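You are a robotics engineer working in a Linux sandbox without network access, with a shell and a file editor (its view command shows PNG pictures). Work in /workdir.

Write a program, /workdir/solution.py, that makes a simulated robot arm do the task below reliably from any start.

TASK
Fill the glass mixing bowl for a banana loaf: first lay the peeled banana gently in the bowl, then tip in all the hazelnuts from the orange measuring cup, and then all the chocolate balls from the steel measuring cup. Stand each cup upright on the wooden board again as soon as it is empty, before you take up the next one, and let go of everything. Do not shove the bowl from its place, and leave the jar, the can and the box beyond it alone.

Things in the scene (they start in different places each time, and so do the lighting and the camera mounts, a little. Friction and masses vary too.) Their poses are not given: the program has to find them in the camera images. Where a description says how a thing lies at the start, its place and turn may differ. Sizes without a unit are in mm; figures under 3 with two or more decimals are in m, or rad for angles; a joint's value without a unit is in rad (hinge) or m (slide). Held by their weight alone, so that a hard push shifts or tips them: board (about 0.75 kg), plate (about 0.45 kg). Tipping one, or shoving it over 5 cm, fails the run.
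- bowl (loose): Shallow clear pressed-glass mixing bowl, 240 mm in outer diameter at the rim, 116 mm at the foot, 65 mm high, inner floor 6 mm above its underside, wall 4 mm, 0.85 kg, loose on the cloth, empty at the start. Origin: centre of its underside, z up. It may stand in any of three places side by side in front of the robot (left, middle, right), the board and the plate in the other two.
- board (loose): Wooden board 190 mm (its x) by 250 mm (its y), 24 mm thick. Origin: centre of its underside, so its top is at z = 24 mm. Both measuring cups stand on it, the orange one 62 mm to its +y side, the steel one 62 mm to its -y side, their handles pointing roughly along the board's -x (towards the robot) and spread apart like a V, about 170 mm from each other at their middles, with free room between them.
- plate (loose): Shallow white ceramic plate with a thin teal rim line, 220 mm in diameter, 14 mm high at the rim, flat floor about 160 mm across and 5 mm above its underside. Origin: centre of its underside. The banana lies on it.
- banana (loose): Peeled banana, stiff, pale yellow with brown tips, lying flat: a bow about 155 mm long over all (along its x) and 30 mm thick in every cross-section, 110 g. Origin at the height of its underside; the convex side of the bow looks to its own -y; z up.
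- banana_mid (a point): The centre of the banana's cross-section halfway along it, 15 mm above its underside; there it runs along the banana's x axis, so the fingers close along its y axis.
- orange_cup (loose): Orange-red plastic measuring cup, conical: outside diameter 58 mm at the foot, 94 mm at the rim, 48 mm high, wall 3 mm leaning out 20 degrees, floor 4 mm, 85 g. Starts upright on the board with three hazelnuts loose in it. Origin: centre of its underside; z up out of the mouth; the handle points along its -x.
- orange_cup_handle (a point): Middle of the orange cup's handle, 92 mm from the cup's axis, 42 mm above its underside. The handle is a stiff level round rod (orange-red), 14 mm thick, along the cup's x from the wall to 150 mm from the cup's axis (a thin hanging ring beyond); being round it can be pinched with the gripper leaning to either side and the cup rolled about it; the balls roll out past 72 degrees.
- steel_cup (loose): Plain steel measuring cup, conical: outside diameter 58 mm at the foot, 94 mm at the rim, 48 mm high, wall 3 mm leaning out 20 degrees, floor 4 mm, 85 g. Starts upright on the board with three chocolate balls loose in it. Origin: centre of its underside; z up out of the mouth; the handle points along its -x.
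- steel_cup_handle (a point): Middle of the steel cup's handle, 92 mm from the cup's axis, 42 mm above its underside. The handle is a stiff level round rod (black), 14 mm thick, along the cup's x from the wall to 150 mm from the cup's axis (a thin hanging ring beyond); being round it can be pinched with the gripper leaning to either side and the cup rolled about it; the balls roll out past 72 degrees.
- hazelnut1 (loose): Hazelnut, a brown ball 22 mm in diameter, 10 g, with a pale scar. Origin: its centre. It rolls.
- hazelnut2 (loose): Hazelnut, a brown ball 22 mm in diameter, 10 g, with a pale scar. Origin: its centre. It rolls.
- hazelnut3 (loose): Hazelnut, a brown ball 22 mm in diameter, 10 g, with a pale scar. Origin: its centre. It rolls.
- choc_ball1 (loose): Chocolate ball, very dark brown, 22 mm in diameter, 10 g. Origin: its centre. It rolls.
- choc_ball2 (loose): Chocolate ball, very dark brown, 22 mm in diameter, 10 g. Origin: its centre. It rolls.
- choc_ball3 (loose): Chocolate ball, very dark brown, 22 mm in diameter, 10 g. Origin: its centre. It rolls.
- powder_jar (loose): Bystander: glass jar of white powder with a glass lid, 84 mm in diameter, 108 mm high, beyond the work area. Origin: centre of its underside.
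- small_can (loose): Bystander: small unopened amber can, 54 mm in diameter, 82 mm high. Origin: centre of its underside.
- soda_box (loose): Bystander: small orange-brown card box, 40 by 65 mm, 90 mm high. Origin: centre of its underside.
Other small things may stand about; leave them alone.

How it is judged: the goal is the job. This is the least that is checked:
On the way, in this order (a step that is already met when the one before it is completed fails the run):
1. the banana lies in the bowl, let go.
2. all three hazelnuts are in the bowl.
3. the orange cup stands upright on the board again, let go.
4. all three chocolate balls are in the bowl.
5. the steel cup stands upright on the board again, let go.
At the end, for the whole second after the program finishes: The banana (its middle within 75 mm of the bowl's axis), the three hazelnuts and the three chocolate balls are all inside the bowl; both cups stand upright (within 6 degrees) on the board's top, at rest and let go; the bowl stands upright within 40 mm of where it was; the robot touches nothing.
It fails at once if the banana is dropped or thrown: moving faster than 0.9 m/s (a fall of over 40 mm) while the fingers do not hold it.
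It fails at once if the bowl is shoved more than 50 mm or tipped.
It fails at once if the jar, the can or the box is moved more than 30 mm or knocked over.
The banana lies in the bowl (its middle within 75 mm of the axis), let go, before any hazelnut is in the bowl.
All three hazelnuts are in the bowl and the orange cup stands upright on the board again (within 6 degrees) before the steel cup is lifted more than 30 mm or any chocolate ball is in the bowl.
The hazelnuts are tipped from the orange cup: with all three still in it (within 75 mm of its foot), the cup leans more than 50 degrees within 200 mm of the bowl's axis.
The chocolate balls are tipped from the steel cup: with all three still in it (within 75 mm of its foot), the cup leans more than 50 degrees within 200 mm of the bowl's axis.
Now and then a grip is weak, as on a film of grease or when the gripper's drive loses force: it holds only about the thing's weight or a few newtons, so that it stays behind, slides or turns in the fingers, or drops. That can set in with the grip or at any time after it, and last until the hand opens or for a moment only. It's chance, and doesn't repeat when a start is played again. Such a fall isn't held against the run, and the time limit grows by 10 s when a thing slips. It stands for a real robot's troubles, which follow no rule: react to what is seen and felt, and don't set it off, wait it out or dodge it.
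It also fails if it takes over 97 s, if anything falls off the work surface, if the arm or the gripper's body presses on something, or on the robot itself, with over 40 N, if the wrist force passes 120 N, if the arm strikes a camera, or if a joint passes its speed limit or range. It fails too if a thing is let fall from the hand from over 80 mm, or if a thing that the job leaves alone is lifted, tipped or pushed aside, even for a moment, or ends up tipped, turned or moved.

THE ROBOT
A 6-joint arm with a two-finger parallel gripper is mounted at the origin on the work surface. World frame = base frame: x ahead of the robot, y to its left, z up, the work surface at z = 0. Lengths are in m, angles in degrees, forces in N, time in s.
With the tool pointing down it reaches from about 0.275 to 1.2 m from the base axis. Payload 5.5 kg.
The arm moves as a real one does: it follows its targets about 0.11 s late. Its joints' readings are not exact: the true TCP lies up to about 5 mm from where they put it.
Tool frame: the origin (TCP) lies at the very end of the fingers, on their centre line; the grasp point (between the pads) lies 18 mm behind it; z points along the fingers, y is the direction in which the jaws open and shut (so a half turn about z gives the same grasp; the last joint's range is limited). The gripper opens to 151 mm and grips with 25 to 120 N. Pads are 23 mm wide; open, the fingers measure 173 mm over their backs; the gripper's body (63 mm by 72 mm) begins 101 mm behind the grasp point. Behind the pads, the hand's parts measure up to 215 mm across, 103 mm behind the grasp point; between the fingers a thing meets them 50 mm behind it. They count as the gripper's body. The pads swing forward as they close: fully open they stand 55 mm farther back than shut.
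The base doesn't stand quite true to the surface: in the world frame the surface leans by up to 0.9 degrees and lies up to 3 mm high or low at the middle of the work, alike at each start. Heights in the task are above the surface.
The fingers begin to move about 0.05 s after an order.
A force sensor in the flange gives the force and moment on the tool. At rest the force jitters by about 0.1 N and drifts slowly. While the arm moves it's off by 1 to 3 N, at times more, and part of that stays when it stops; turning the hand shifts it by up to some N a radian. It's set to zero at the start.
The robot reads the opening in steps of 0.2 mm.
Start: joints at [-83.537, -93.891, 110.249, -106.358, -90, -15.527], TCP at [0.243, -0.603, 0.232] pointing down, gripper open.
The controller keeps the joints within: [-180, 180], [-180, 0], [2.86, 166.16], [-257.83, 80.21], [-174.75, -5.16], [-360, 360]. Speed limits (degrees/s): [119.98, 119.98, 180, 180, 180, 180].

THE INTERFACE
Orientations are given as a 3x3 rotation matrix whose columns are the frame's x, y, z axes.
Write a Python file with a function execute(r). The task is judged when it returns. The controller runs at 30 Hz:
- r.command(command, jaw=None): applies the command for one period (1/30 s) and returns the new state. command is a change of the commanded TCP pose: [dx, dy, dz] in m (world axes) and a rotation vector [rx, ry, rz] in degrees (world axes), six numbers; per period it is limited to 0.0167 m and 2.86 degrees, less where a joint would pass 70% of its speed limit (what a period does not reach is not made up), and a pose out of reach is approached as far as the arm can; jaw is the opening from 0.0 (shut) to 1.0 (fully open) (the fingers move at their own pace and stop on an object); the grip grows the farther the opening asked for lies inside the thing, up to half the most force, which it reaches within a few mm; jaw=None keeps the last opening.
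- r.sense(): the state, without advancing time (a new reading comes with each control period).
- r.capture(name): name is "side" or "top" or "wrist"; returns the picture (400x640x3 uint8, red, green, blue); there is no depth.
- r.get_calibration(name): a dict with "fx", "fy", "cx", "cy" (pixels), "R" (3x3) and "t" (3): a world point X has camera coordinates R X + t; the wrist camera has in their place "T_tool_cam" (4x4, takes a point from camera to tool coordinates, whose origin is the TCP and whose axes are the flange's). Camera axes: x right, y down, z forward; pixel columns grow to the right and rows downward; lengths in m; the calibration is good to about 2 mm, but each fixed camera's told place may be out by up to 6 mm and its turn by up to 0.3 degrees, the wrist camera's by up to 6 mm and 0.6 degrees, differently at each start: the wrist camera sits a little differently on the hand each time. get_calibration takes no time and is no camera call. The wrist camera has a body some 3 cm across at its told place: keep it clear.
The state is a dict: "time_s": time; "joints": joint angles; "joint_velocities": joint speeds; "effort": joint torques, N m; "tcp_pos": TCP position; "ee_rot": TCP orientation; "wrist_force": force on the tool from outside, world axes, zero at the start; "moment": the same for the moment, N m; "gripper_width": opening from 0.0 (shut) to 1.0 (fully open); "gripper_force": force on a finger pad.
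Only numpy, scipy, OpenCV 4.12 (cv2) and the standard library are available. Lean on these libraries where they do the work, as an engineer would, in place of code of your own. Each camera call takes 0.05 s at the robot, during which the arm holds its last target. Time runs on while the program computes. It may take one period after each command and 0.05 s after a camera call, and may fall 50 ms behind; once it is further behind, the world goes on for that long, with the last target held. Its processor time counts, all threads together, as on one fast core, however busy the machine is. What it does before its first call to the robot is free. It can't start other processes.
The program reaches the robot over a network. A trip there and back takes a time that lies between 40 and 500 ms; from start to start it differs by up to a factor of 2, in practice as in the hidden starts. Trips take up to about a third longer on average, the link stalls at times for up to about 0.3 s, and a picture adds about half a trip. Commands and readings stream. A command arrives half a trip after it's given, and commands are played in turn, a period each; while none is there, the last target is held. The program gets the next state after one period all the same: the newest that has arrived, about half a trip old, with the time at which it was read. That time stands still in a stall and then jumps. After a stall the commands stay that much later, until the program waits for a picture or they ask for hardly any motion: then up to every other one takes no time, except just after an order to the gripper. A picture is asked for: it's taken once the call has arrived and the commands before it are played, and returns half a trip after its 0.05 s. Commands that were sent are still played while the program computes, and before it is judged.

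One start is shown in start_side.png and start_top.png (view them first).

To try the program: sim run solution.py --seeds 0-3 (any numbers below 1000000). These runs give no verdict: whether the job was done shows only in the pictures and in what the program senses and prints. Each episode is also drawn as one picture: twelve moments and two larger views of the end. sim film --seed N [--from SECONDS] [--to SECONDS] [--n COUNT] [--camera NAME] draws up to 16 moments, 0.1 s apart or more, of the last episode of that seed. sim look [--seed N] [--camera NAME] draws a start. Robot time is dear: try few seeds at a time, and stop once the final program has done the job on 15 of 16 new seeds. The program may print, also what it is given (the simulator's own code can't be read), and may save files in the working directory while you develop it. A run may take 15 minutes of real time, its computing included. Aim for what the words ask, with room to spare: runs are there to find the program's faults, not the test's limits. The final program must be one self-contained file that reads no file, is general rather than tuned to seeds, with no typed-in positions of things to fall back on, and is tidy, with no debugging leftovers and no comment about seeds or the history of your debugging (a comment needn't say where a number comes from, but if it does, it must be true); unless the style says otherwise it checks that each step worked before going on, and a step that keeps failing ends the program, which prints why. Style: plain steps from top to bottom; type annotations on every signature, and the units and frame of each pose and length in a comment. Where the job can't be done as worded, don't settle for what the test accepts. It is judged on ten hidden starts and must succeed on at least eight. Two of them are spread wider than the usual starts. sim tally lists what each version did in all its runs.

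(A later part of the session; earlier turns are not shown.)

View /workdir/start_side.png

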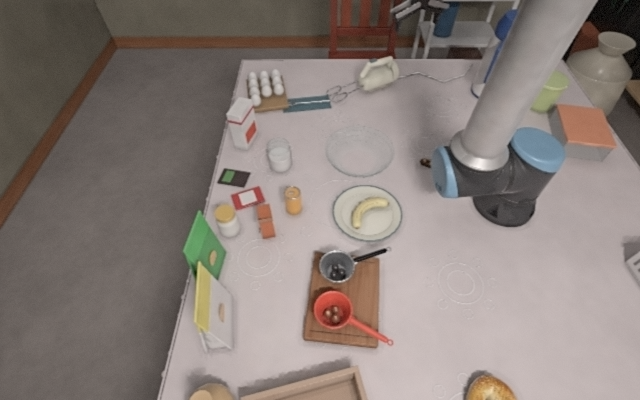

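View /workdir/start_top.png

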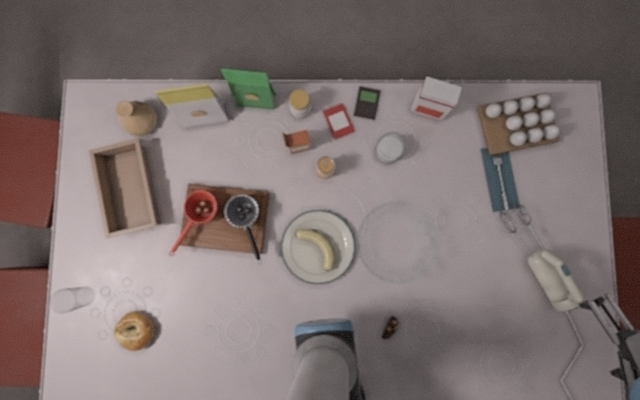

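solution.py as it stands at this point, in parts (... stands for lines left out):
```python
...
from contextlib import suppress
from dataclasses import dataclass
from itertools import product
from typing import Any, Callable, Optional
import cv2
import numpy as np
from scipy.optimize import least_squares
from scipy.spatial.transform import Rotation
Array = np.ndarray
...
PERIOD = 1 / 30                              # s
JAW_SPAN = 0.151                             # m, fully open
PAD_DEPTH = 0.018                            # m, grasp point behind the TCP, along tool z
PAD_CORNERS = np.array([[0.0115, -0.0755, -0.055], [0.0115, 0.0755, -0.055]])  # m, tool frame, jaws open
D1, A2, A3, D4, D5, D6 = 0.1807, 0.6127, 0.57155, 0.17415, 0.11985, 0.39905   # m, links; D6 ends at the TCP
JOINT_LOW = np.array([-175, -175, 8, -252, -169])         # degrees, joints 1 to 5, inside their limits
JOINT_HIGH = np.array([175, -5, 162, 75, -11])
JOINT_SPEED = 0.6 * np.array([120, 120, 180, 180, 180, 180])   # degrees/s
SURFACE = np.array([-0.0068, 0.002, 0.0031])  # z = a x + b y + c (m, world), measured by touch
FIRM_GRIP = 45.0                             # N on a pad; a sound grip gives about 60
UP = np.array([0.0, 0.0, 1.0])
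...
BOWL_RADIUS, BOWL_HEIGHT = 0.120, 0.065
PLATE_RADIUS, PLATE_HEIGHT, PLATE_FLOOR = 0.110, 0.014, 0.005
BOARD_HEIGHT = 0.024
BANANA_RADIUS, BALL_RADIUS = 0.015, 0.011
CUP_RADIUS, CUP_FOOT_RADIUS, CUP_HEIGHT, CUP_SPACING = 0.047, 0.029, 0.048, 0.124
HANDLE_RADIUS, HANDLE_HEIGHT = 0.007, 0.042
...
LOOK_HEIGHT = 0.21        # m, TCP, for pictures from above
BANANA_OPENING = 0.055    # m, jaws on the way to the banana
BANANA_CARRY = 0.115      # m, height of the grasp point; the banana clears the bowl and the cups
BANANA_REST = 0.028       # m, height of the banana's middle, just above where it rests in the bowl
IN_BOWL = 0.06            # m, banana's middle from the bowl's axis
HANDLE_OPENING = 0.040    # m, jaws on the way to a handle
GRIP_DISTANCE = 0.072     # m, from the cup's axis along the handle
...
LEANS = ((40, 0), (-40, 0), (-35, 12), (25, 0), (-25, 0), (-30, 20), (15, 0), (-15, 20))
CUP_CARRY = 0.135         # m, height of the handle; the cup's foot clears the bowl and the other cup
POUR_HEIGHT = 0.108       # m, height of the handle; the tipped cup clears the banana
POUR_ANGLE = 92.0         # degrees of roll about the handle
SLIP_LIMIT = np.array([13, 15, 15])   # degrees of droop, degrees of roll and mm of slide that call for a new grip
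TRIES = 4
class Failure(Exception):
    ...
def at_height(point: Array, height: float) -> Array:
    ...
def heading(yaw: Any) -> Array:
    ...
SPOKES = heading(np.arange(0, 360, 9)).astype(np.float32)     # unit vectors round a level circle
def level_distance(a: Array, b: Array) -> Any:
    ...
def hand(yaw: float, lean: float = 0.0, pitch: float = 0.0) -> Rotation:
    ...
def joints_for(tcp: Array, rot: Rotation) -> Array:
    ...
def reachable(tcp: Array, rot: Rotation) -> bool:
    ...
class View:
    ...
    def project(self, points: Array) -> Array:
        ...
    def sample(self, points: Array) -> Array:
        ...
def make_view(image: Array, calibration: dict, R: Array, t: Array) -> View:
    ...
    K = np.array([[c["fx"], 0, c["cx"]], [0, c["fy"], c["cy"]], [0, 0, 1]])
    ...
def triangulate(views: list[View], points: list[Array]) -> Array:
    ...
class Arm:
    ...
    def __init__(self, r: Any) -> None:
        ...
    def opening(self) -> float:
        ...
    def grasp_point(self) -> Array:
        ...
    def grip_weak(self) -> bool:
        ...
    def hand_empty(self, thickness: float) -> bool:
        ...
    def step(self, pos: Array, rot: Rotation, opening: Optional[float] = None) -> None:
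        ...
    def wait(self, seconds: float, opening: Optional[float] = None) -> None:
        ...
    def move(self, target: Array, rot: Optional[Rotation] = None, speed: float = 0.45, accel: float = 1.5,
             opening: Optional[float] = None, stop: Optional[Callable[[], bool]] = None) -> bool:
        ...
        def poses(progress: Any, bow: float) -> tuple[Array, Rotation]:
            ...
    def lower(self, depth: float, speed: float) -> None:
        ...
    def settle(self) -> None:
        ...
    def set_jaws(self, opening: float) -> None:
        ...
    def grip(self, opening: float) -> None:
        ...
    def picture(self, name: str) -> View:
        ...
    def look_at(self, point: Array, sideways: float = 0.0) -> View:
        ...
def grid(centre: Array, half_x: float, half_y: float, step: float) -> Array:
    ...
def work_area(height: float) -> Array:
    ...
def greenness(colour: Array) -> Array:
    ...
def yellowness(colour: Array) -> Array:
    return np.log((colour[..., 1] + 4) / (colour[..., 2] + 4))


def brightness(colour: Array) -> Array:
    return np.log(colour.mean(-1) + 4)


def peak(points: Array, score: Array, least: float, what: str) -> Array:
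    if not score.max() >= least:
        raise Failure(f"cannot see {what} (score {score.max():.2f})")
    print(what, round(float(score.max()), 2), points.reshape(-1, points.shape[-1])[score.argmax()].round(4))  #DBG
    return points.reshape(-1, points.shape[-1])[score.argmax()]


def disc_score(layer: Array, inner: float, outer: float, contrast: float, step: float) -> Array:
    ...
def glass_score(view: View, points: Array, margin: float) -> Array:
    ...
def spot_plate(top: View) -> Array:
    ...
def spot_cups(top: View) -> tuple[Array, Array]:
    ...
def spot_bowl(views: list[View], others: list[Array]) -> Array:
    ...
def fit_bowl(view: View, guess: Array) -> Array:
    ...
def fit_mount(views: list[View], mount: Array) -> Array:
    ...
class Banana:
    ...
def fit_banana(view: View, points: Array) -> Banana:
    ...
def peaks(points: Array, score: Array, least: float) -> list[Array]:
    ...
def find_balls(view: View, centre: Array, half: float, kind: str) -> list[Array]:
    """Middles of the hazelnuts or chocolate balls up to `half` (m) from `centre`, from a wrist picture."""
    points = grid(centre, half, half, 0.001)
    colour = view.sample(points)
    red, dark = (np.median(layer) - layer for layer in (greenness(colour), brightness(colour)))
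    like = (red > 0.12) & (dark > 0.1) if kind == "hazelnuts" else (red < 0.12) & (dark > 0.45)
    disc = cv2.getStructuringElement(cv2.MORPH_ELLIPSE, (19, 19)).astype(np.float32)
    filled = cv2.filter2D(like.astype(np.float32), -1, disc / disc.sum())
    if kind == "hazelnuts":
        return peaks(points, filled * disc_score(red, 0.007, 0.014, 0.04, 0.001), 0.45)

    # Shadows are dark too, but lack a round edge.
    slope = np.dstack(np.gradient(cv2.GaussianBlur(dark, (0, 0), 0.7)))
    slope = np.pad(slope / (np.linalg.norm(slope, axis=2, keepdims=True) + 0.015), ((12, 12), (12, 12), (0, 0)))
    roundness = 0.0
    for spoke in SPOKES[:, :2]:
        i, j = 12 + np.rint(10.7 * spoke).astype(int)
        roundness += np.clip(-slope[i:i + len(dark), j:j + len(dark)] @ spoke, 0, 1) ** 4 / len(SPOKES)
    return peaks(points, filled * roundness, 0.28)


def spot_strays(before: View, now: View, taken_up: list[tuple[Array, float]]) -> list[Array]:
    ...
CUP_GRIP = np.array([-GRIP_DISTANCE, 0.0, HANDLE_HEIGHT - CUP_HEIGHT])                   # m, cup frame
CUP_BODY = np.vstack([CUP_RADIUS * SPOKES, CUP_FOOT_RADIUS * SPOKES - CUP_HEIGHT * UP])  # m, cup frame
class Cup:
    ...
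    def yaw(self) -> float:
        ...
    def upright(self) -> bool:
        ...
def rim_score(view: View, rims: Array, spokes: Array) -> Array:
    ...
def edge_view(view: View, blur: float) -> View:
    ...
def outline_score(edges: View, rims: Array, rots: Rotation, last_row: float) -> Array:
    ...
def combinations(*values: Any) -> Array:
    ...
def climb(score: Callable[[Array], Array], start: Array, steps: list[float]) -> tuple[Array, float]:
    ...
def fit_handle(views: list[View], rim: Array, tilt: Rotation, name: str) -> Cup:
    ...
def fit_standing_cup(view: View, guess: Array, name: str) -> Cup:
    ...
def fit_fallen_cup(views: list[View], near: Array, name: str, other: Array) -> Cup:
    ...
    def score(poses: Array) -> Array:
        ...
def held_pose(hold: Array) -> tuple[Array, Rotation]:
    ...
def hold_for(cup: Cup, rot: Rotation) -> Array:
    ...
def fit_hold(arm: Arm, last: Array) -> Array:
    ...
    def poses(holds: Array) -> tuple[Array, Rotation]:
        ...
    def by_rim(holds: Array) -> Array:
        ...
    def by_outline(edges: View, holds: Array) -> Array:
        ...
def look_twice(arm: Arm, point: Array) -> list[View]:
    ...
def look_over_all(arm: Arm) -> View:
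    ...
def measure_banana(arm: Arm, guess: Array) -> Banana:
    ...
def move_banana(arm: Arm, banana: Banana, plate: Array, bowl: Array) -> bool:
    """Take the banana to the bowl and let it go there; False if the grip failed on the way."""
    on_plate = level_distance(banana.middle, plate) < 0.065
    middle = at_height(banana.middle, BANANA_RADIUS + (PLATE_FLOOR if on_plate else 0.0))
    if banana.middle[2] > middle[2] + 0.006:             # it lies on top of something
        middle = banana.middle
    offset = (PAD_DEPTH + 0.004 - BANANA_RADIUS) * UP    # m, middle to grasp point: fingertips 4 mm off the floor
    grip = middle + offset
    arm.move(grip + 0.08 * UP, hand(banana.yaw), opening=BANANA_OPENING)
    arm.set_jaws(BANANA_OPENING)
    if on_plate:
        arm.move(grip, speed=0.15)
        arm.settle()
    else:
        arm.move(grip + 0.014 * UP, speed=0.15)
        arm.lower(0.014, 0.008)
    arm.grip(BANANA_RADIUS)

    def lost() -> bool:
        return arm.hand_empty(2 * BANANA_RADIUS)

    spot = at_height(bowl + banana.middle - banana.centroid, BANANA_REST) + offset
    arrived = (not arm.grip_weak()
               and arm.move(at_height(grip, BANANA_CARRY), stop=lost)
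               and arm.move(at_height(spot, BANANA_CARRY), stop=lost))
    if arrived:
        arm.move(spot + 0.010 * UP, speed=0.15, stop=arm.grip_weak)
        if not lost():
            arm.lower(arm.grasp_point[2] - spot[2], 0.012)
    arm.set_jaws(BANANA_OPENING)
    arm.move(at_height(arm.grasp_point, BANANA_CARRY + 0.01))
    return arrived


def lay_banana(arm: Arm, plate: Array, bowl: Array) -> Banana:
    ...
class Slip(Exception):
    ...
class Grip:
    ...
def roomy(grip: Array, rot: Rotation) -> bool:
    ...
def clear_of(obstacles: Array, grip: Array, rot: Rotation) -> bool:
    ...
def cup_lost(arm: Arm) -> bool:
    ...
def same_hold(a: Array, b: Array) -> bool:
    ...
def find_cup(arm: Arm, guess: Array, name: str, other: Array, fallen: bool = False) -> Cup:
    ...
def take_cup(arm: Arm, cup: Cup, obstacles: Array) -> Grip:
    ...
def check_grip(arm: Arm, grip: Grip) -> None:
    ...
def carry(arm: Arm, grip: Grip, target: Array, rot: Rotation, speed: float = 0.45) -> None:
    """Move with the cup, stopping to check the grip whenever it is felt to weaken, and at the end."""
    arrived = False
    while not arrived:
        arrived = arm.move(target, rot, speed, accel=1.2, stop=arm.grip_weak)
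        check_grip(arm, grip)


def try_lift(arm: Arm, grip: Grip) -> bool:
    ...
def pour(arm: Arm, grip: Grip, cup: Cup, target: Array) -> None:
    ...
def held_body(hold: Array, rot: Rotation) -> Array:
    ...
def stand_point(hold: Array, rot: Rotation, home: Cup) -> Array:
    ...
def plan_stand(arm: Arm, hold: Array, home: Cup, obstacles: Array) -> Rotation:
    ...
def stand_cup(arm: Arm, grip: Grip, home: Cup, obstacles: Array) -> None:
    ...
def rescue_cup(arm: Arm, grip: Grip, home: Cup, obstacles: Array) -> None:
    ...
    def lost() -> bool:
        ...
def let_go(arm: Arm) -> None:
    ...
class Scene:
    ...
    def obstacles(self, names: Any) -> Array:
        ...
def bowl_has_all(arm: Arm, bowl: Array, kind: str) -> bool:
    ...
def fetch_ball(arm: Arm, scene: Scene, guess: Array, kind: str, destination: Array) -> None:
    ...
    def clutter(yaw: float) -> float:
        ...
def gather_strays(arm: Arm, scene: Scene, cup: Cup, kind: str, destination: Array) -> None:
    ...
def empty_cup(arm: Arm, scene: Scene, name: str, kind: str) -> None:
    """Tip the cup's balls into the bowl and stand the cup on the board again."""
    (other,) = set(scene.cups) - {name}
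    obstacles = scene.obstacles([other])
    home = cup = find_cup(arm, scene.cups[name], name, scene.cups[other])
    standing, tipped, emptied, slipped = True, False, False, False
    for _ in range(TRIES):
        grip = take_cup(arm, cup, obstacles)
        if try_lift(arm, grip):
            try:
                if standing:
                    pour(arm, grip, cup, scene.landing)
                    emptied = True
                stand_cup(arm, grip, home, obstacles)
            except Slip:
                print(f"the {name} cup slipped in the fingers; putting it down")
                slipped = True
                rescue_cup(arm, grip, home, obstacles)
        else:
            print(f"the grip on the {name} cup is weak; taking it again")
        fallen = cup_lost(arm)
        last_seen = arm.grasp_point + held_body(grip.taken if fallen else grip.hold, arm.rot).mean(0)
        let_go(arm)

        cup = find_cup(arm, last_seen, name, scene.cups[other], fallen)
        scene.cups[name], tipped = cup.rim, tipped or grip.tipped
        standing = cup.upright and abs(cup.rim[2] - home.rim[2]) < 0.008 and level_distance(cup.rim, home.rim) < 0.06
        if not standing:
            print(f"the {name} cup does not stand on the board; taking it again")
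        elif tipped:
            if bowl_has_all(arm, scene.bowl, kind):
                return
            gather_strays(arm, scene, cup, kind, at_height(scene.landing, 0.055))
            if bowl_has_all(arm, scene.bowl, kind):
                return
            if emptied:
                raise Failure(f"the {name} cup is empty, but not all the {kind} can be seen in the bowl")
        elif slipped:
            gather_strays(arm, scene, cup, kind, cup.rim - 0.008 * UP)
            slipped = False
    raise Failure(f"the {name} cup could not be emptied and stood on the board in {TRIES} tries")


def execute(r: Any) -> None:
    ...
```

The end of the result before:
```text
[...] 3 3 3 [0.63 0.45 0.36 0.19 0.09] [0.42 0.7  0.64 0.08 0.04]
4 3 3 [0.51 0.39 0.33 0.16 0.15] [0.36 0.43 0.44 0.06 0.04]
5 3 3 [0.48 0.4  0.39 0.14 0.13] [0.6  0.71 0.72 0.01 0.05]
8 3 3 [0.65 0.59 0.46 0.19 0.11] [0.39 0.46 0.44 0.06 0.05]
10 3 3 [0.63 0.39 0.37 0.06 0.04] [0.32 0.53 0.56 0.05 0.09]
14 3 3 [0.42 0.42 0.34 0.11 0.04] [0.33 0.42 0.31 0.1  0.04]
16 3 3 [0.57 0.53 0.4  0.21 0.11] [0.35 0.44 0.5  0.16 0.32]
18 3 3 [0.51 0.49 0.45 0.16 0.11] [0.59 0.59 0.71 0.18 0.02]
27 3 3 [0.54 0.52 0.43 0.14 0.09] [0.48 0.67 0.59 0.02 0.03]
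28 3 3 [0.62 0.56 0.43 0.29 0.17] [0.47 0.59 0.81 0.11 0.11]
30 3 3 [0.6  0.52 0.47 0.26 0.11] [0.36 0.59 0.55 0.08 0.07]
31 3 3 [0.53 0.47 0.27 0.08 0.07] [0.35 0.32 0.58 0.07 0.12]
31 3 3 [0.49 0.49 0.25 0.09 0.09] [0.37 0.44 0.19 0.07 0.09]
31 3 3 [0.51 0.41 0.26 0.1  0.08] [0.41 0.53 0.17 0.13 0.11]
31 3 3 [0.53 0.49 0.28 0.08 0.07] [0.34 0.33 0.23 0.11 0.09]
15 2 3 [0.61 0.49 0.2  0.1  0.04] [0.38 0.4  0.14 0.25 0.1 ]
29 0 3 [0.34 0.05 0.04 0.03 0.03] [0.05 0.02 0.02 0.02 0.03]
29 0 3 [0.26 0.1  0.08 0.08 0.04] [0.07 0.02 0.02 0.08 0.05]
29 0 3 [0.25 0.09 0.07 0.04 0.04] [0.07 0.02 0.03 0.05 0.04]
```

```bash
cd /workdir; python3 - <<'E'
s=open('solution.py').read()
s=s.replace("    # Shadows are dark too, but lack a round edge.\n","    # Shadows are dark too, but lack the crisp round edge and the highlight.\n")
s=s.replace("    return peaks(points, filled * roundness, 0.28)","""    highlight = cv2.dilate(cv2.morphologyEx(cv2.GaussianBlur(dark, (0, 0), 0.8), cv2.MORPH_BLACKHAT, disc(9)), disc(13))
    return peaks(points, filled * roundness * np.minimum(highlight / 0.25, 1), 0.17)""")
s=s.replace("""    disc = cv2.getStructuringElement(cv2.MORPH_ELLIPSE, (19, 19)).astype(np.float32)
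    filled = cv2.filter2D(like.astype(np.float32), -1, disc / disc.sum())
""","""    filled = cv2.filter2D(like.astype(np.float32), -1, disc(19) / disc(19).sum())
""")
s=s.replace("def peak(points","def disc(cells: int) -> Array:\n    return cv2.getStructuringElement(cv2.MORPH_ELLIPSE, (cells, cells))\n\n\ndef peak(points",1)
s=s.replace("""stop=arm.grip_weak)
        if not lost():""","""stop=arm.grip_weak)
        arm.settle()
        if not lost():""")
s=s.replace('''        elif tipped:
            if bowl_has_all(arm, scene.bowl, kind):
                return
            gather''','''        elif tipped:
            if bowl_has_all(arm, scene.bowl, kind):
                return
            if emptied and arm.state["time_s"] > LAST_SEARCH:
                raise Failure(f"not all the {kind} can be seen in the bowl, and no time is left to search")
            gather''')
s=s.replace("TRIES = 4","LAST_SEARCH = 82.0        # s; a search for balls begun later would not end in time\nTRIES = 4")
open('solution.py','w').write(s)
E
grep -v '#DBG' solution.py | sed -n 1,345p
```

```bash
cd /workdir; grep -v '#DBG' solution.py | sed -n '575,1010p'
```

```text
"""Fill the mixing bowl: lay the banana in it, then tip in the hazelnuts and the chocolate balls.

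Lengths are in m, angles in degrees, times in s. Points and rotations are in the world (base)
frame unless a comment says otherwise; a "height" is measured from the work surface.
"""
from contextlib import suppress
from dataclasses import dataclass
from itertools import product
from typing import Any, Callable, Optional

import cv2
import numpy as np
from scipy.optimize import least_squares
from scipy.spatial.transform import Rotation

Array = np.ndarray
cv2.setNumThreads(1)

# ---- The robot ----
PERIOD = 1 / 30                              # s
JAW_SPAN = 0.151                             # m, fully open
PAD_DEPTH = 0.018                            # m, grasp point behind the TCP, along tool z
PAD_CORNERS = np.array([[0.0115, -0.0755, -0.055], [0.0115, 0.0755, -0.055]])  # m, tool frame, jaws open
D1, A2, A3, D4, D5, D6 = 0.1807, 0.6127, 0.57155, 0.17415, 0.11985, 0.39905   # m, links; D6 ends at the TCP
JOINT_LOW = np.array([-175, -175, 8, -252, -169])         # degrees, joints 1 to 5, inside their limits
JOINT_HIGH = np.array([175, -5, 162, 75, -11])
JOINT_SPEED = 0.6 * np.array([120, 120, 180, 180, 180, 180])   # degrees/s
SURFACE = np.array([-0.0068, 0.002, 0.0031])  # z = a x + b y + c (m, world), measured by touch
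FIRM_GRIP = 45.0                             # N on a pad; a sound grip gives about 60
UP = np.array([0.0, 0.0, 1.0])

# ---- The things (m) ----
BOWL_RADIUS, BOWL_HEIGHT = 0.120, 0.065
PLATE_RADIUS, PLATE_HEIGHT, PLATE_FLOOR = 0.110, 0.014, 0.005
BOARD_HEIGHT = 0.024
BANANA_RADIUS, BALL_RADIUS = 0.015, 0.011
CUP_RADIUS, CUP_FOOT_RADIUS, CUP_HEIGHT, CUP_SPACING = 0.047, 0.029, 0.048, 0.124
HANDLE_RADIUS, HANDLE_HEIGHT = 0.007, 0.042

# ---- The plan ----
LOOK_HEIGHT = 0.21        # m, TCP, for pictures from above
BANANA_OPENING = 0.055    # m, jaws on the way to the banana
BANANA_CARRY = 0.115      # m, height of the grasp point; the banana clears the bowl and the cups
BANANA_REST = 0.028       # m, height of the banana's middle, just above where it rests in the bowl
IN_BOWL = 0.06            # m, banana's middle from the bowl's axis
HANDLE_OPENING = 0.040    # m, jaws on the way to a handle
GRIP_DISTANCE = 0.072     # m, from the cup's axis along the handle
# (lean, pitch) of the hand on a handle, in degrees, best first
LEANS = ((40, 0), (-40, 0), (-35, 12), (25, 0), (-25, 0), (-30, 20), (15, 0), (-15, 20))
CUP_CARRY = 0.135         # m, height of the handle; the cup's foot clears the bowl and the other cup
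POUR_HEIGHT = 0.108       # m, height of the handle; the tipped cup clears the banana
POUR_ANGLE = 92.0         # degrees of roll about the handle
SLIP_LIMIT = np.array([13, 15, 15])   # degrees of droop, degrees of roll and mm of slide that call for a new grip
LAST_SEARCH = 82.0        # s; a search for balls begun later would not end in time
TRIES = 4


class Failure(Exception):
    """A step cannot be completed; the message says why."""


# ======================================================================== geometry

def at_height(point: Array, height: float) -> Array:
    """The world point `height` above the surface at the x, y of `point`."""
    return np.array([point[0], point[1], SURFACE @ [point[0], point[1], 1.0] + height])


def heading(yaw: Any) -> Array:
    """Level unit vector(s), `yaw` degrees to the left of world x."""
    a = np.radians(yaw)
    return np.stack([np.cos(a), np.sin(a), np.zeros_like(a)], axis=-1)


SPOKES = heading(np.arange(0, 360, 9)).astype(np.float32)     # unit vectors round a level circle


def level_distance(a: Array, b: Array) -> Any:
    return np.linalg.norm((a - b)[..., :2], axis=-1)


def hand(yaw: float, lean: float = 0.0, pitch: float = 0.0) -> Rotation:
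    """Tool pointing down, its x along `yaw`, leaning right by `lean`, then forward by `pitch`."""
    return Rotation.from_euler("ZXY", [yaw, 180 + lean, -pitch], degrees=True)


def joints_for(tcp: Array, rot: Rotation) -> Array:
    """Joint angles (degrees) for TCP poses, in the arm's starting posture; NaN out of reach."""
    x, _, z = np.moveaxis(rot.as_matrix(), -1, 0)
    wrist = tcp - D6 * z
    with np.errstate(invalid="ignore"):
        q1 = np.arctan2(wrist[..., 1], wrist[..., 0]) - np.arcsin(D4 / np.hypot(wrist[..., 0], wrist[..., 1]))
        ahead, axis = heading(np.degrees(q1)), heading(np.degrees(q1) + 90)
        q5 = -np.arccos(np.sum(z * axis, -1))
        hinge = np.cross(z, axis) / -np.sin(q5)[..., None]          # axis of joint 5
        q6 = np.arctan2(np.sum(np.cross(hinge, x) * z, -1), np.sum(hinge * x, -1))
        forearm_end = wrist - D5 * hinge
        reach, rise = np.sum(forearm_end * ahead, -1), forearm_end[..., 2] - D1
        q3 = np.arccos((reach**2 + rise**2 - A2**2 - A3**2) / (2 * A2 * A3))
    q2 = -np.arctan2(rise, reach) - np.arctan2(A3 * np.sin(q3), A2 + A3 * np.cos(q3))
    q4 = np.arctan2(-hinge[..., 2], np.sum(hinge * ahead, -1)) - np.pi / 2 - q2 - q3
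    return np.degrees(np.stack([q1, q2, q3, q4, q5, q6], -1))


def reachable(tcp: Array, rot: Rotation) -> bool:
    q = joints_for(tcp, rot)[..., :5]
    return bool(np.all((q > JOINT_LOW) & (q < JOINT_HIGH)))


@dataclass
class View:
    """A picture and its camera: a world point X has camera coordinates R X + t."""
    image: Array
    K: Array
    R: Array
    t: Array

    def project(self, points: Array) -> Array:
        c = (points @ self.R.T + self.t) @ self.K.T
        return (c[..., :2] / c[..., 2:]).astype(np.float32)

    def sample(self, points: Array) -> Array:
        """Colours at a 2-D array of world points."""
        return cv2.remap(self.image, self.project(points), None, cv2.INTER_LINEAR, borderMode=cv2.BORDER_REPLICATE)


def make_view(image: Array, calibration: dict, R: Array, t: Array) -> View:
    c = calibration
    K = np.array([[c["fx"], 0, c["cx"]], [0, c["fy"], c["cy"]], [0, 0, 1]])
    return View(image.astype(np.float32), K, np.asarray(R), np.asarray(t))


def triangulate(views: list[View], points: list[Array]) -> Array:
    """The world point nearest to the rays from each camera through its point."""
    lhs, rhs = np.zeros((3, 3)), np.zeros(3)
    for view, point in zip(views, points):
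        eye = -view.R.T @ view.t
        ray = (point - eye) / np.linalg.norm(point - eye)
        across = np.eye(3) - np.outer(ray, ray)
        lhs, rhs = lhs + across, rhs + across @ eye
    return np.linalg.solve(lhs, rhs)


# ======================================================================== the arm

class Arm:
    """Streams smooth moves and keeps the commanded TCP pose (`pos` in m, `rot`; world frame)."""

    def __init__(self, r: Any) -> None:
        self.r = r
        self.state = r.sense()
        self.pos = np.array(self.state["tcp_pos"])
        self.rot = Rotation.from_matrix(self.state["ee_rot"])
        self.mount = np.array(r.get_calibration("wrist")["T_tool_cam"])   # camera to tool frame

    @property
    def opening(self) -> float:
        return self.state["gripper_width"] * JAW_SPAN

    @property
    def grasp_point(self) -> Array:
        return self.pos - PAD_DEPTH * self.rot.apply(UP)

    def grip_weak(self) -> bool:
        return self.state["gripper_force"] < FIRM_GRIP

    def hand_empty(self, thickness: float) -> bool:
        """The fingers have shut further than a thing `thickness` (m) thick would let them."""
        return self.opening < thickness - 0.006

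    def step(self, pos: Array, rot: Rotation, opening: Optional[float] = None) -> None:
        change = np.r_[pos - self.pos, (rot * self.rot.inv()).as_rotvec(degrees=True)]
        self.state = self.r.command(change, None if opening is None else opening / JAW_SPAN)
        self.pos, self.rot = pos, rot

    def wait(self, seconds: float, opening: Optional[float] = None) -> None:
        for _ in range(round(seconds / PERIOD)):
            self.step(self.pos, self.rot, opening)

    def move(self, target: Array, rot: Optional[Rotation] = None, speed: float = 0.45, accel: float = 1.5,
             opening: Optional[float] = None, stop: Optional[Callable[[], bool]] = None) -> bool:
        """Take the grasp point to `target`, at up to `speed` (m/s) and `accel` (m/s^2).

        Brakes along the way, and returns False, if `stop` comes true.
        """
        start, start_rot = self.grasp_point, self.rot
        turn = np.zeros(3) if rot is None else (rot * start_rot.inv()).as_rotvec()

        def poses(progress: Any, bow: float) -> tuple[Array, Rotation]:
            share = (1 - np.cos(np.pi * np.asarray(progress)))[..., None] / 2
            rots = Rotation.from_rotvec(share * turn) * start_rot
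            point = start + share * (target - start) + 4 * share * (1 - share) * [bow, 0, 0]
            return point + PAD_DEPTH * rots.apply(UP), rots

        for bow in (0.0, 0.04, 0.08, 0.12):       # m; the way bends outwards where it would pass too near the base
            path = poses(np.linspace(0, 1, 41), bow)
            if reachable(*path):
                break
        else:
            raise Failure(f"the way to {np.round(target, 3)} is out of the arm's reach")
        joint_steps = np.abs(np.diff(np.unwrap(joints_for(*path), period=360, axis=0), axis=0))
        length, angle = np.linalg.norm(target - start) + 2 * bow, np.degrees(np.linalg.norm(turn))
        seconds = max(np.pi / 2 * length / speed, np.pi * np.sqrt(length / accel / 2), np.pi / 2 * angle / 80,
                      np.sqrt(angle / 50), 40 * np.max(joint_steps / JOINT_SPEED), 0.1)
        progress, pace = 0.0, 1.0
        while progress < 1 and pace > 0:
            progress = min(1.0, progress + pace * PERIOD / seconds)
            self.step(*poses(progress, bow), opening)
            if pace < 1 or (stop is not None and stop()):
                pace -= 0.15
        return pace == 1

    def lower(self, depth: float, speed: float) -> None:
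        """Go down by `depth` (m) at `speed` (m/s), or until the held thing is felt to touch."""
        self.settle()
        self.wait(0.1)
        free = self.state["wrist_force"][2]
        for _ in range(round(depth / speed / PERIOD)):
            self.step(self.pos - speed * PERIOD * UP, self.rot)
            if self.state["wrist_force"][2] - free > 3:
                self.step(np.r_[self.pos[:2], self.state["tcp_pos"][2]], self.rot)
                break
        self.settle()

    def settle(self) -> None:
        """Wait for the arm to come to rest on its target."""
        for _ in range(30):
            if np.linalg.norm(self.state["tcp_pos"] - self.pos) < 0.002 and np.max(np.abs(self.state["joint_velocities"])) < 1.5:
                return
            self.wait(PERIOD)

    def set_jaws(self, opening: float) -> None:
        """Ask for `opening` (m) and wait until the fingers have got there or stopped on something."""
        for i in range(60):
            before = self.opening
            self.wait(PERIOD, opening)
            pressing = opening < self.opening and self.state["gripper_force"] > 15 and abs(self.opening - before) < 0.0003
            if abs(self.opening - opening) < 0.001 or pressing or (i > 25 and abs(self.opening - before) < 0.0001):
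                return

    def grip(self, opening: float) -> None:
        """Close towards `opening` (m) and give the pad force a moment to steady."""
        self.set_jaws(opening)
        self.wait(0.3)

    def picture(self, name: str) -> View:
        self.settle()
        image, calibration = self.r.capture(name), self.r.get_calibration(name)
        if name != "wrist":
            return make_view(image, calibration, calibration["R"], calibration["t"])
        tool = np.eye(4)
        tool[:3, :3], tool[:3, 3] = self.state["ee_rot"], self.state["tcp_pos"]
        world_to_camera = np.linalg.inv(tool @ self.mount)
        return make_view(image, calibration, world_to_camera[:3, :3], world_to_camera[:3, 3])

    def look_at(self, point: Array, sideways: float = 0.0) -> View:
        """A wrist picture of `point` from above, with the open fingers out of the way."""
        x, y = point[0] - 0.04, point[1] + sideways
        x = max(x, np.sqrt(max(0.3**2 - y**2, 0.2**2)))       # no nearer to the base than the arm can fold
        self.move(at_height(np.array([x, y]), LOOK_HEIGHT + PAD_DEPTH), hand(0), opening=JAW_SPAN)
        self.set_jaws(JAW_SPAN)
        return self.picture("wrist")


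# ======================================================================== seeing

def grid(centre: Array, half_x: float, half_y: float, step: float) -> Array:
    """Level grid of world points about `centre`; axis 0 runs along x, axis 1 along y."""
    x, y = np.meshgrid(np.arange(-half_x, half_x, step), np.arange(-half_y, half_y, step), indexing="ij")
    return centre + np.dstack([x, y, np.zeros_like(x)])


def work_area(height: float) -> Array:
    """Grid, in 3 mm steps, over all that the arm can reach in front of it."""
    return grid(np.array([0.52, 0.0, height]), 0.33, 0.65, 0.003)


def greenness(colour: Array) -> Array:
    return np.log((colour[..., 1] + 4) / (colour[..., 0] + 4))


def yellowness(colour: Array) -> Array:
    return np.log((colour[..., 1] + 4) / (colour[..., 2] + 4))


def brightness(colour: Array) -> Array:
    return np.log(colour.mean(-1) + 4)


def disc(cells: int) -> Array:
    return cv2.getStructuringElement(cv2.MORPH_ELLIPSE, (cells, cells))


def peak(points: Array, score: Array, least: float, what: str) -> Array:
    if not score.max() >= least:
        raise Failure(f"cannot see {what} (score {score.max():.2f})")
    return points.reshape(-1, points.shape[-1])[score.argmax()]


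def disc_score(layer: Array, inner: float, outer: float, contrast: float, step: float) -> Array:
    """Per cell, the share of directions in which `layer` falls by `contrast` between two radii (m).

    Directions that meet a NaN cell count for nothing.
    """
    pad = int(outer / step) + 2
    padded = np.pad(layer, pad, constant_values=np.nan)
    rows, cols = layer.shape
    score = np.zeros_like(layer)
    for direction in heading(np.arange(0, 360, 10))[:, :2]:
        (i, j), (k, m) = pad + np.rint(np.outer((inner, outer), direction) / step).astype(int)
        fall = padded[i:i + rows, j:j + cols] - padded[k:k + rows, m:m + cols]
        score += np.nan_to_num(np.clip(fall / contrast, -1, 1), copy=False)
    return score / 36


def glass_score(view: View, points: Array, margin: float) -> Array:
    """How well each grid point does as the middle of the bowl's rim: glass tints the cloth faintly green."""
    step = points[1, 0, 0] - points[0, 0, 0]
    tint = greenness(cv2.GaussianBlur(view.sample(points), (0, 0), 1))
    tint[np.abs(tint - np.median(tint)) > 0.05] = np.nan
    return disc_score(tint, BOWL_RADIUS - margin, BOWL_RADIUS + margin, 0.007, step)


def spot_plate(top: View) -> Array:
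    points = work_area(PLATE_HEIGHT)
    colour = top.sample(points)
    tint = disc_score(greenness(cv2.GaussianBlur(colour, (0, 0), 1)), 0.104, 0.122, 0.02, 0.003)
    rim_line = disc_score(brightness(colour), 0.099, 0.109, 0.12, 0.003)
    return peak(points, (tint + rim_line) / 2, 0.6, "the plate")


def spot_cups(top: View) -> tuple[Array, Array]:
    """Rough middles of the rims of the orange and the steel cup."""
    points = work_area(BOARD_HEIGHT + CUP_HEIGHT)
    tint = greenness(cv2.GaussianBlur(top.sample(points), (0, 0), 1))
    tint -= np.median(tint)
    orange = peak(points, disc_score(np.clip(-tint, 0.2, 0.8), 0.038, 0.060, 0.3, 0.003), 0.55, "the orange cup")
    beside = (np.abs(level_distance(points, orange) - CUP_SPACING) < 0.03) & (points[..., 1] < orange[1])
    return orange, peak(points, beside * disc_score(tint, 0.040, 0.054, 0.2, 0.003), 0.3, "the steel cup")


def spot_bowl(views: list[View], others: list[Array]) -> Array:
    points = work_area(BOWL_HEIGHT)
    free = np.all([level_distance(points, other) > 0.15 for other in others], axis=0)
    return peak(points, free * np.mean([glass_score(view, points, 0.009) for view in views], axis=0), 0.3, "the bowl")
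```

```text
            along_ray = np.c_[rim + np.linspace(-0.1, 0.07, 18)[:, None] * (rim - eye), np.tile(tilt[:2], (18, 1))]
            scores = score(along_ray)
            found.append((scores.max(), along_ray[scores.argmax()]))
    starts = [pose for _, pose in sorted(found, key=lambda entry: -entry[0])[:6]]
    poses, scores = zip(*(climb(score, pose, [0.003, 0.003, 0.004, 8, 8]) for pose in starts))
    pose = peak(np.array(poses), np.array(scores), 0.35, f"the {name} cup")
    return fit_handle(views, pose[:3], Rotation.from_rotvec([*pose[3:], 0], degrees=True), name)


# A hold says how a cup sits in the fingers: (droop, roll, slide, sink) are degrees turned between the
# pads towards the fingertips, degrees about the handle, mm slid along it and mm slid towards the fingertips.

def held_pose(hold: Array) -> tuple[Array, Rotation]:
    """Middle of the rim (m, from the grasp point) and turn of a held cup, in tool axes."""
    droop, roll, slide, sink = np.moveaxis(hold, -1, 0)
    rot = Rotation.from_euler("YX", np.stack([-droop, 180 - roll], -1), degrees=True)
    return rot.apply(slide[..., None] * [0.001, 0, 0] - CUP_GRIP) + sink[..., None] * 0.001 * UP, rot


def hold_for(cup: Cup, rot: Rotation) -> Array:
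    """The hold that a hand turned by `rot` gets on the cup's handle."""
    along, across, mouth = (rot.inv() * cup.rot).as_matrix().T
    return np.degrees([np.arctan2(along[2], along[0]), np.arctan2(-mouth[1], -across[1]), 0, 0])


def fit_hold(arm: Arm, last: Array) -> Array:
    """How the cup sits in the fingers now, from a wrist picture; `last` is how it sat before."""
    view = arm.picture("wrist")
    fingertips = view.project(arm.pos + arm.rot.apply([PAD_CORNERS[0, 0], 0, 0]))[1]     # pixel row

    def poses(holds: Array) -> tuple[Array, Rotation]:
        rims, rots = held_pose(holds)
        return arm.grasp_point + arm.rot.apply(rims), arm.rot * rots

    def by_rim(holds: Array) -> Array:
        rims, rots = poses(holds)
        return rim_score(view, rims, SPOKES @ rots.as_matrix().transpose(0, 2, 1)) - np.abs(holds - last) @ [0, 0.002, 0.001, 0.003]

    def by_outline(edges: View, holds: Array) -> Array:
        return outline_score(edges, *poses(holds), fingertips) - np.abs(holds[:, 2:]) @ [0.0005, 0.002]

    hold, score = climb(by_rim, last, [3, 4, 2, 3])
    if score < 0.45:
        coarse, fine = edge_view(view, 2.5), edge_view(view, 1.2)
        holds = combinations(np.arange(-28, 113, 4), last[1] + np.arange(-180, 180, 12), np.arange(-12, 61, 6), [0, 9])
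        starts = holds[np.argsort(-by_outline(coarse, holds))[:12]]
        hold, score = max((climb(lambda h: by_outline(fine, h), start, [3, 4, 2, 3]) for start in [last, *starts]),
                          key=lambda fit: fit[1])
        if score < 0.42:      # not to be made out: most likely it hangs from the fingers
            hold = np.array([85.0, np.copysign(80, last[1]), 15, 0])
    return hold


# ======================================================================== the banana

def look_twice(arm: Arm, point: Array) -> list[View]:
    """Two wrist pictures of `point`, 0.12 m apart."""
    first = np.copysign(0.06, arm.pos[1] - point[1])
    return [arm.look_at(point, sideways) for sideways in (first, -first)]


def look_over_all(arm: Arm) -> View:
    """A top picture with the arm turned aside."""
    side = np.copysign(1.0, arm.pos[1])
    arm.move(np.array([0.28, side * 0.6, 0.28]), hand(side * 30))
    return arm.picture("top")


def measure_banana(arm: Arm, guess: Array) -> Banana:
    """The banana near `guess`, with its height."""
    for _ in range(TRIES):
        views = look_twice(arm, guess)
        try:
            sights = [fit_banana(view, grid(at_height(guess, 0.02), 0.15, 0.25, 0.0015)) for view in views]
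        except Failure:
            guess = fit_banana(look_over_all(arm), work_area(0.02)).centroid
            continue
        centroid = triangulate(views, [sight.centroid for sight in sights])
        if np.all(np.abs(centroid - guess)[:2] < [0.06, 0.12]):       # wholly in both pictures
            return Banana(centroid + np.mean([s.middle - s.centroid for s in sights], axis=0), centroid, sights[1].yaw)
        guess = centroid
    raise Failure("cannot get a good look at the banana")


def move_banana(arm: Arm, banana: Banana, plate: Array, bowl: Array) -> bool:
    """Take the banana to the bowl and let it go there; False if the grip failed on the way."""
    on_plate = level_distance(banana.middle, plate) < 0.065
    middle = at_height(banana.middle, BANANA_RADIUS + (PLATE_FLOOR if on_plate else 0.0))
    if banana.middle[2] > middle[2] + 0.006:             # it lies on top of something
        middle = banana.middle
    offset = (PAD_DEPTH + 0.004 - BANANA_RADIUS) * UP    # m, middle to grasp point: fingertips 4 mm off the floor
    grip = middle + offset
    arm.move(grip + 0.08 * UP, hand(banana.yaw), opening=BANANA_OPENING)
    arm.set_jaws(BANANA_OPENING)
    if on_plate:
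        arm.move(grip, speed=0.15)
        arm.settle()
    else:
        arm.move(grip + 0.014 * UP, speed=0.15)
        arm.lower(0.014, 0.008)
    arm.grip(BANANA_RADIUS)

    def lost() -> bool:
        return arm.hand_empty(2 * BANANA_RADIUS)

    spot = at_height(bowl + banana.middle - banana.centroid, BANANA_REST) + offset
    arrived = (not arm.grip_weak()
               and arm.move(at_height(grip, BANANA_CARRY), stop=lost)
               and arm.move(at_height(spot, BANANA_CARRY), stop=lost))
    if arrived:
        arm.move(spot + 0.010 * UP, speed=0.15, stop=arm.grip_weak)
        arm.settle()
        if not lost():
            arm.lower(arm.grasp_point[2] - spot[2], 0.012)
    arm.set_jaws(BANANA_OPENING)
    arm.move(at_height(arm.grasp_point, BANANA_CARRY + 0.01))
    return arrived


def lay_banana(arm: Arm, plate: Array, bowl: Array) -> Banana:
    """Lay the banana in the bowl; returns it as it lies there."""
    guess = plate
    for _ in range(TRIES):
        banana = measure_banana(arm, guess)
        if level_distance(banana.middle, bowl) < IN_BOWL:
            return banana
        arrived = move_banana(arm, banana, plate, bowl)
        guess = arm.grasp_point
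        if arrived:
            with suppress(Failure):
                banana = fit_banana(arm.look_at(bowl), grid(at_height(bowl, BANANA_REST), 0.13, 0.13, 0.0015))
                if level_distance(banana.middle, bowl) < IN_BOWL:
                    return banana
        print("the banana did not get to the bowl; looking for it again")
    raise Failure("the banana does not get into the bowl")


# ======================================================================== the cups

class Slip(Exception):
    """The cup is no longer held as it was taken."""


@dataclass
class Grip:
    taken: Array     # the hold as planned
    hold: Array      # the hold as last seen
    tipped: bool = False


def roomy(grip: Array, rot: Rotation) -> bool:
    """The hand's pose is in reach and keeps the wrist well away from the arm's own base."""
    fingers = rot.apply(UP)
    wrist = grip + (PAD_DEPTH - D6) * fingers
    return reachable(grip + PAD_DEPTH * fingers, rot) and np.hypot(*wrist[:2]) > 0.305 + 0.04 * np.hypot(*fingers[:2])


def clear_of(obstacles: Array, grip: Array, rot: Rotation) -> bool:
    """The hand, opened for a handle, comes to the pose along its fingers without meeting these world points."""
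    x, y, z = rot.inv().apply(obstacles - grip).T        # m, tool axes, from the grasp point
    half_width = np.where(z < -0.017, 0.062, 0.041)
    return not np.any((np.abs(x) < 0.045) & (np.abs(y) < half_width) & (z < 0.028))


def cup_lost(arm: Arm) -> bool:
    return arm.hand_empty(0.011)      # the pads sink into a handle


def same_hold(a: Array, b: Array) -> bool:
    return bool(np.all(np.abs(a - b)[:3] < SLIP_LIMIT))


def find_cup(arm: Arm, guess: Array, name: str, other: Array, fallen: bool = False) -> Cup:
    """The cup near `guess`: upright on the board if so it is, otherwise however it lies."""
    behind = guess - [0.03, 0, 0]     # brings the handle into the picture
    if not fallen:
        with suppress(Failure):
            return fit_standing_cup(arm.look_at(behind), guess, name)
    return fit_fallen_cup(look_twice(arm, behind), guess, name, other)


def take_cup(arm: Arm, cup: Cup, obstacles: Array) -> Grip:
    """Pinch the handle with the hand leaning to one side: away from the other handle if there is room."""
    outward = np.copysign(1.0, cup.yaw)
    floor = cup.rim[2] + cup.rot.apply(CUP_BODY)[:, 2].min()
    rots = sorted((hand(cup.yaw, outward * lean, pitch) for lean, pitch in LEANS),
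                  key=lambda rot: max(abs(hold_for(cup, rot)[1]), 50))
    for sink, rot in product((0.0, 0.009), rots):       # a low handle is taken nearer the fingertips
        point = cup.grip - sink * rot.apply(UP)
        lowest = point[2] - np.abs(rot.as_matrix()[2]) @ [0.0115, HANDLE_OPENING / 2 + 0.011, PAD_DEPTH]
        if lowest > floor + 0.003 and roomy(point, rot) and clear_of(obstacles, point, rot):
            break
    else:
        raise Failure("there is no way to reach the handle")
    arm.move(point - 0.07 * rot.apply(UP) + 0.01 * UP, rot, opening=HANDLE_OPENING)
    arm.set_jaws(HANDLE_OPENING)
    arm.move(point, speed=0.15)
    arm.settle()
    arm.grip(0.0)
    hold = hold_for(cup, rot) + [0, 0, 0, 1000 * sink]
    return Grip(hold, hold)


def check_grip(arm: Arm, grip: Grip) -> None:
    """Raise Slip unless the cup is felt and seen to be held as it was taken."""
    arm.settle()
    if not cup_lost(arm):
        grip.hold = fit_hold(arm, grip.hold)
    if cup_lost(arm) or arm.grip_weak() or not same_hold(grip.hold, grip.taken):
        raise Slip


def carry(arm: Arm, grip: Grip, target: Array, rot: Rotation, speed: float = 0.45) -> None:
    """Move with the cup, stopping to check the grip whenever it is felt to weaken, and at the end."""
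    arrived = False
    while not arrived:
        arrived = arm.move(target, rot, speed, accel=1.2, stop=arm.grip_weak)
        check_grip(arm, grip)


def try_lift(arm: Arm, grip: Grip) -> bool:
    """Lift the cup a little, and put it straight back if it is not held firmly."""
    start = arm.grasp_point
    with suppress(Slip):
        if not arm.grip_weak():
            carry(arm, grip, start + 0.02 * UP, arm.rot, 0.1)
            return True
    if arm.grasp_point[2] > start[2] + 0.003:
        arm.lower(arm.grasp_point[2] - start[2], 0.018)
    return False


def pour(arm: Arm, grip: Grip, cup: Cup, target: Array) -> None:
    """Carry the cup to the bowl, roll it about its handle so the balls drop on `target`, and right it."""
    pitch, lean = -grip.taken[0], grip.taken[1]
    side = np.sign(lean)
    for outward, yaw in product((0.0, 0.02, 0.04), cup.yaw + np.array([0, 15, -15, 30, -30, 45, -45, 60, -60])):
        over = target + [outward, 0, 0]       # a bowl close to the base is poured into on its far side
        spot = at_height(over - GRIP_DISTANCE * heading(yaw) - 0.025 * side * heading(yaw + 90), POUR_HEIGHT)
        if all(roomy(spot, hand(yaw, lean - side * roll, pitch)) for roll in np.linspace(0, POUR_ANGLE + 5, 9)):
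            break
    else:
        raise Failure("there is no way to tip the cup over the bowl")
    carry(arm, grip, at_height(cup.grip, CUP_CARRY), arm.rot, 0.2)
    carry(arm, grip, at_height(spot, CUP_CARRY), hand(yaw, lean, pitch))
    for roll in (60, POUR_ANGLE):       # the second, slower part lets the balls run out
        arm.move(spot, hand(yaw, lean - side * roll, pitch))
    grip.tipped = True
    arm.wait(0.5)
    check_grip(arm, grip)
    carry(arm, grip, at_height(spot, CUP_CARRY), hand(yaw, lean, pitch))


def held_body(hold: Array, rot: Rotation) -> Array:
    """Points round the rim, then round the foot, of the held cup (m, world axes, from the grasp point)."""
    rim, cup_rot = held_pose(hold)
    return rot.apply(rim + cup_rot.apply(CUP_BODY))


def stand_point(hold: Array, rot: Rotation, home: Cup) -> Array:
    """Grasp point at which the held cup's foot meets the board at `home`."""
    body = held_body(hold, rot)
    return at_height(home.rim, BOARD_HEIGHT) - [*body[len(SPOKES):, :2].mean(0), body[:, 2].min()]


def plan_stand(arm: Arm, hold: Array, home: Cup, obstacles: Array) -> Rotation:
    """The turn of the hand that has the cup as near upright at `home` as the arm can manage."""
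    side = np.copysign(1.0, -arm.rot.as_matrix()[2, 1])     # the side the hand leans to now
    for tilt, turn in product(range(0, 120, 5), (0, 20, -20, 40, -40)):
        if arm.grip_weak():       # the cup swings between the pads: the flatter they lie, the more level it hangs
            rot = hand(home.yaw + turn, side * (58 - tilt))
        else:
            upright = Rotation.from_euler("z", home.yaw + turn, degrees=True) * held_pose(hold)[1].inv()
            steepen = np.cross(upright.apply(UP), -UP)      # axis that brings the fingers nearer to straight down
            rot = Rotation.from_rotvec(tilt * steepen / np.linalg.norm(steepen), degrees=True) * upright
        point = stand_point(hold, rot, home)
        if rot.apply(UP)[2] < -0.45 and roomy(point, rot) and clear_of(obstacles, point, rot):
            return rot
    raise Failure("there is no way to stand the cup on the board")


def stand_cup(arm: Arm, grip: Grip, home: Cup, obstacles: Array) -> None:
    """Carry the firmly held cup back and lower it until it is felt to stand at `home`."""
    rot = plan_stand(arm, grip.taken, home, obstacles)
    point = stand_point(grip.taken, rot, home)
    hang = -held_body(grip.taken, arm.rot)[:, 2].min()
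    high = at_height(arm.grasp_point, CUP_CARRY - HANDLE_HEIGHT + hang)
    if high[2] > arm.grasp_point[2] + 0.01:
        carry(arm, grip, high, arm.rot, 0.2)
    carry(arm, grip, at_height(point, CUP_CARRY - HANDLE_HEIGHT + hang), rot)
    point[2] = max(point[2], stand_point(grip.hold, rot, home)[2] - 0.004)
    arm.move(point + 0.012 * UP, speed=0.15, stop=arm.grip_weak)
    arm.lower(arm.grasp_point[2] - point[2] + 0.012, 0.016)


def rescue_cup(arm: Arm, grip: Grip, home: Cup, obstacles: Array) -> None:
    """Bring a cup that has slipped in the fingers down on the board, unless it drops on the way."""
    def lost() -> bool:
        return cup_lost(arm)

    height = CUP_CARRY - HANDLE_HEIGHT + GRIP_DISTANCE + CUP_RADIUS      # m, lets the cup hang straight down
    if lost() or not arm.move(at_height(arm.grasp_point, height), speed=0.15, stop=lost):
        return
    grip.hold = fit_hold(arm, grip.hold)
    rot = plan_stand(arm, grip.hold, home, obstacles)
    if not arm.move(at_height(stand_point(grip.hold, rot, home), height), rot, accel=0.6, stop=lost):
        return
    grip.hold = fit_hold(arm, grip.hold)
    point = stand_point(grip.hold, rot, home)
    if arm.move(point + 0.025 * UP, speed=0.12, stop=lost):
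        arm.lower(max(arm.grasp_point[2] - home.grip[2], 0.035), 0.016)


def let_go(arm: Arm) -> None:
    arm.set_jaws(HANDLE_OPENING)
    arm.move(arm.grasp_point - 0.11 * arm.rot.apply(UP) + 0.005 * UP, speed=0.25)


# ======================================================================== the balls

@dataclass
class Scene:
    """What is known of the table (m, world frame)."""
    first_top: View            # the top picture at the start
    bowl: Array                # middle of the bowl's rim
    landing: Array             # where in the bowl the balls are to land
    cups: dict[str, Array]     # middles of the cups' rims

    def obstacles(self, names: Any) -> Array:
        """Points round the rims of the bowl and of the named cups."""
        cups = [self.cups[name] + CUP_RADIUS * SPOKES for name in names]
        return np.vstack([self.bowl + BOWL_RADIUS * heading(np.arange(0, 360, 3)), *cups])


def bowl_has_all(arm: Arm, bowl: Array, kind: str) -> bool:
    """Three of that kind can be seen in the bowl, looking past the banana from either side if need be."""
    return any(len(find_balls(arm.look_at(bowl, sideways), at_height(bowl, 0.02), 0.1, kind)) >= 3
               for sideways in (0.0, -0.08, 0.08))


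def fetch_ball(arm: Arm, scene: Scene, guess: Array, kind: str, destination: Array) -> None:
    """Pick up the stray ball near `guess`, if there is one, and let it go at `destination`."""
    views = look_twice(arm, guess)
    sights = [find_balls(view, guess, 0.045, kind) for view in views]
    if not all(sights):
        return
    first = min(sights[0], key=lambda ball: level_distance(ball, guess))
    ball = triangulate(views, [first, min(sights[1], key=lambda ball: level_distance(ball, first))])
    ball[2] = max(ball[2], at_height(ball, BALL_RADIUS)[2])
    grip = ball + (PAD_DEPTH + 0.004 - BALL_RADIUS) * UP        # fingertips 4 mm off the floor

    def clutter(yaw: float) -> float:
        """How unlike the ball's surroundings the ground is where the two fingers come down."""
        around = np.median(views[1].sample(ball + 0.03 * SPOKES[None])[0], axis=0)
        x, y = combinations([-0.012, 0, 0.012], [-0.032, -0.026, -0.02, 0.02, 0.026, 0.032]).T
        under = views[1].sample(ball + (np.outer(x, heading(yaw)) + np.outer(y, heading(yaw + 90)))[None])[0]
        return np.mean(np.abs(greenness(under) - greenness(around)) + 0.2 * np.abs(brightness(under) - brightness(around)))

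    obstacles = scene.obstacles(scene.cups)
    yaws = [yaw for yaw in np.arange(-90.0, 90, 15) if clear_of(obstacles, grip, hand(yaw))]
    if not yaws:
        raise Failure(f"one of the {kind} lies where the hand cannot get at it")
    arm.move(at_height(grip, 0.11), hand(min(yaws, key=clutter)), opening=HANDLE_OPENING)
    arm.set_jaws(HANDLE_OPENING)
    arm.move(grip + 0.005 * UP, speed=0.2)
    arm.lower(0.005, 0.008)
    arm.grip(0.0)
    if not arm.grip_weak():
        arm.move(at_height(grip, 0.11))
        arm.move(at_height(destination, 0.11))
        arm.move(destination + grip - ball, speed=0.2)
        arm.settle()
    arm.set_jaws(2 * BALL_RADIUS + 0.008)
    arm.move(at_height(arm.grasp_point, 0.13))


def gather_strays(arm: Arm, scene: Scene, cup: Cup, kind: str, destination: Array) -> None:
    """Bring the balls that lie loose on the table to `destination`."""
    handle = [(cup.grip - d * heading(cup.yaw), 0.025) for d in np.arange(-0.02, 0.1, 0.01)]
    taken_up = [(scene.bowl, 0.09), *((rim, CUP_RADIUS + 0.012) for rim in scene.cups.values()), *handle]
    for guess in spot_strays(scene.first_top, look_over_all(arm), taken_up):
        print(f"looking for one of the {kind} on the table")
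        fetch_ball(arm, scene, guess, kind, destination)


# ======================================================================== the job

def empty_cup(arm: Arm, scene: Scene, name: str, kind: str) -> None:
    """Tip the cup's balls into the bowl and stand the cup on the board again."""
    (other,) = set(scene.cups) - {name}
    obstacles = scene.obstacles([other])
    home = cup = find_cup(arm, scene.cups[name], name, scene.cups[other])
    standing, tipped, emptied, slipped = True, False, False, False
    for _ in range(TRIES):
        grip = take_cup(arm, cup, obstacles)
        if try_lift(arm, grip):
            try:
                if standing:
                    pour(arm, grip, cup, scene.landing)
                    emptied = True
                stand_cup(arm, grip, home, obstacles)
            except Slip:
                print(f"the {name} cup slipped in the fingers; putting it down")
                slipped = True
                rescue_cup(arm, grip, home, obstacles)
        else:
            print(f"the grip on the {name} cup is weak; taking it again")
        fallen = cup_lost(arm)
        last_seen = arm.grasp_point + held_body(grip.taken if fallen else grip.hold, arm.rot).mean(0)
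        let_go(arm)

        cup = find_cup(arm, last_seen, name, scene.cups[other], fallen)
        scene.cups[name], tipped = cup.rim, tipped or grip.tipped
        standing = cup.upright and abs(cup.rim[2] - home.rim[2]) < 0.008 and level_distance(cup.rim, home.rim) < 0.06
        if not standing:
            print(f"the {name} cup does not stand on the board; taking it again")
        elif tipped:
            if bowl_has_all(arm, scene.bowl, kind):
                return
            if emptied and arm.state["time_s"] > LAST_SEARCH:
                raise Failure(f"not all the {kind} can be seen in the bowl, and no time is left to search")
            gather_strays(arm, scene, cup, kind, at_height(scene.landing, 0.055))
            if bowl_has_all(arm, scene.bowl, kind):
                return
            if emptied:
                raise Failure(f"the {name} cup is empty, but not all the {kind} can be seen in the bowl")
        elif slipped:
            gather_strays(arm, scene, cup, kind, cup.rim - 0.008 * UP)
            slipped = False
    raise Failure(f"the {name} cup could not be emptied and stood on the board in {TRIES} tries")


def execute(r: Any) -> None:
    arm = Arm(r)
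    try:
        # Find the things roughly with the fixed cameras.
```

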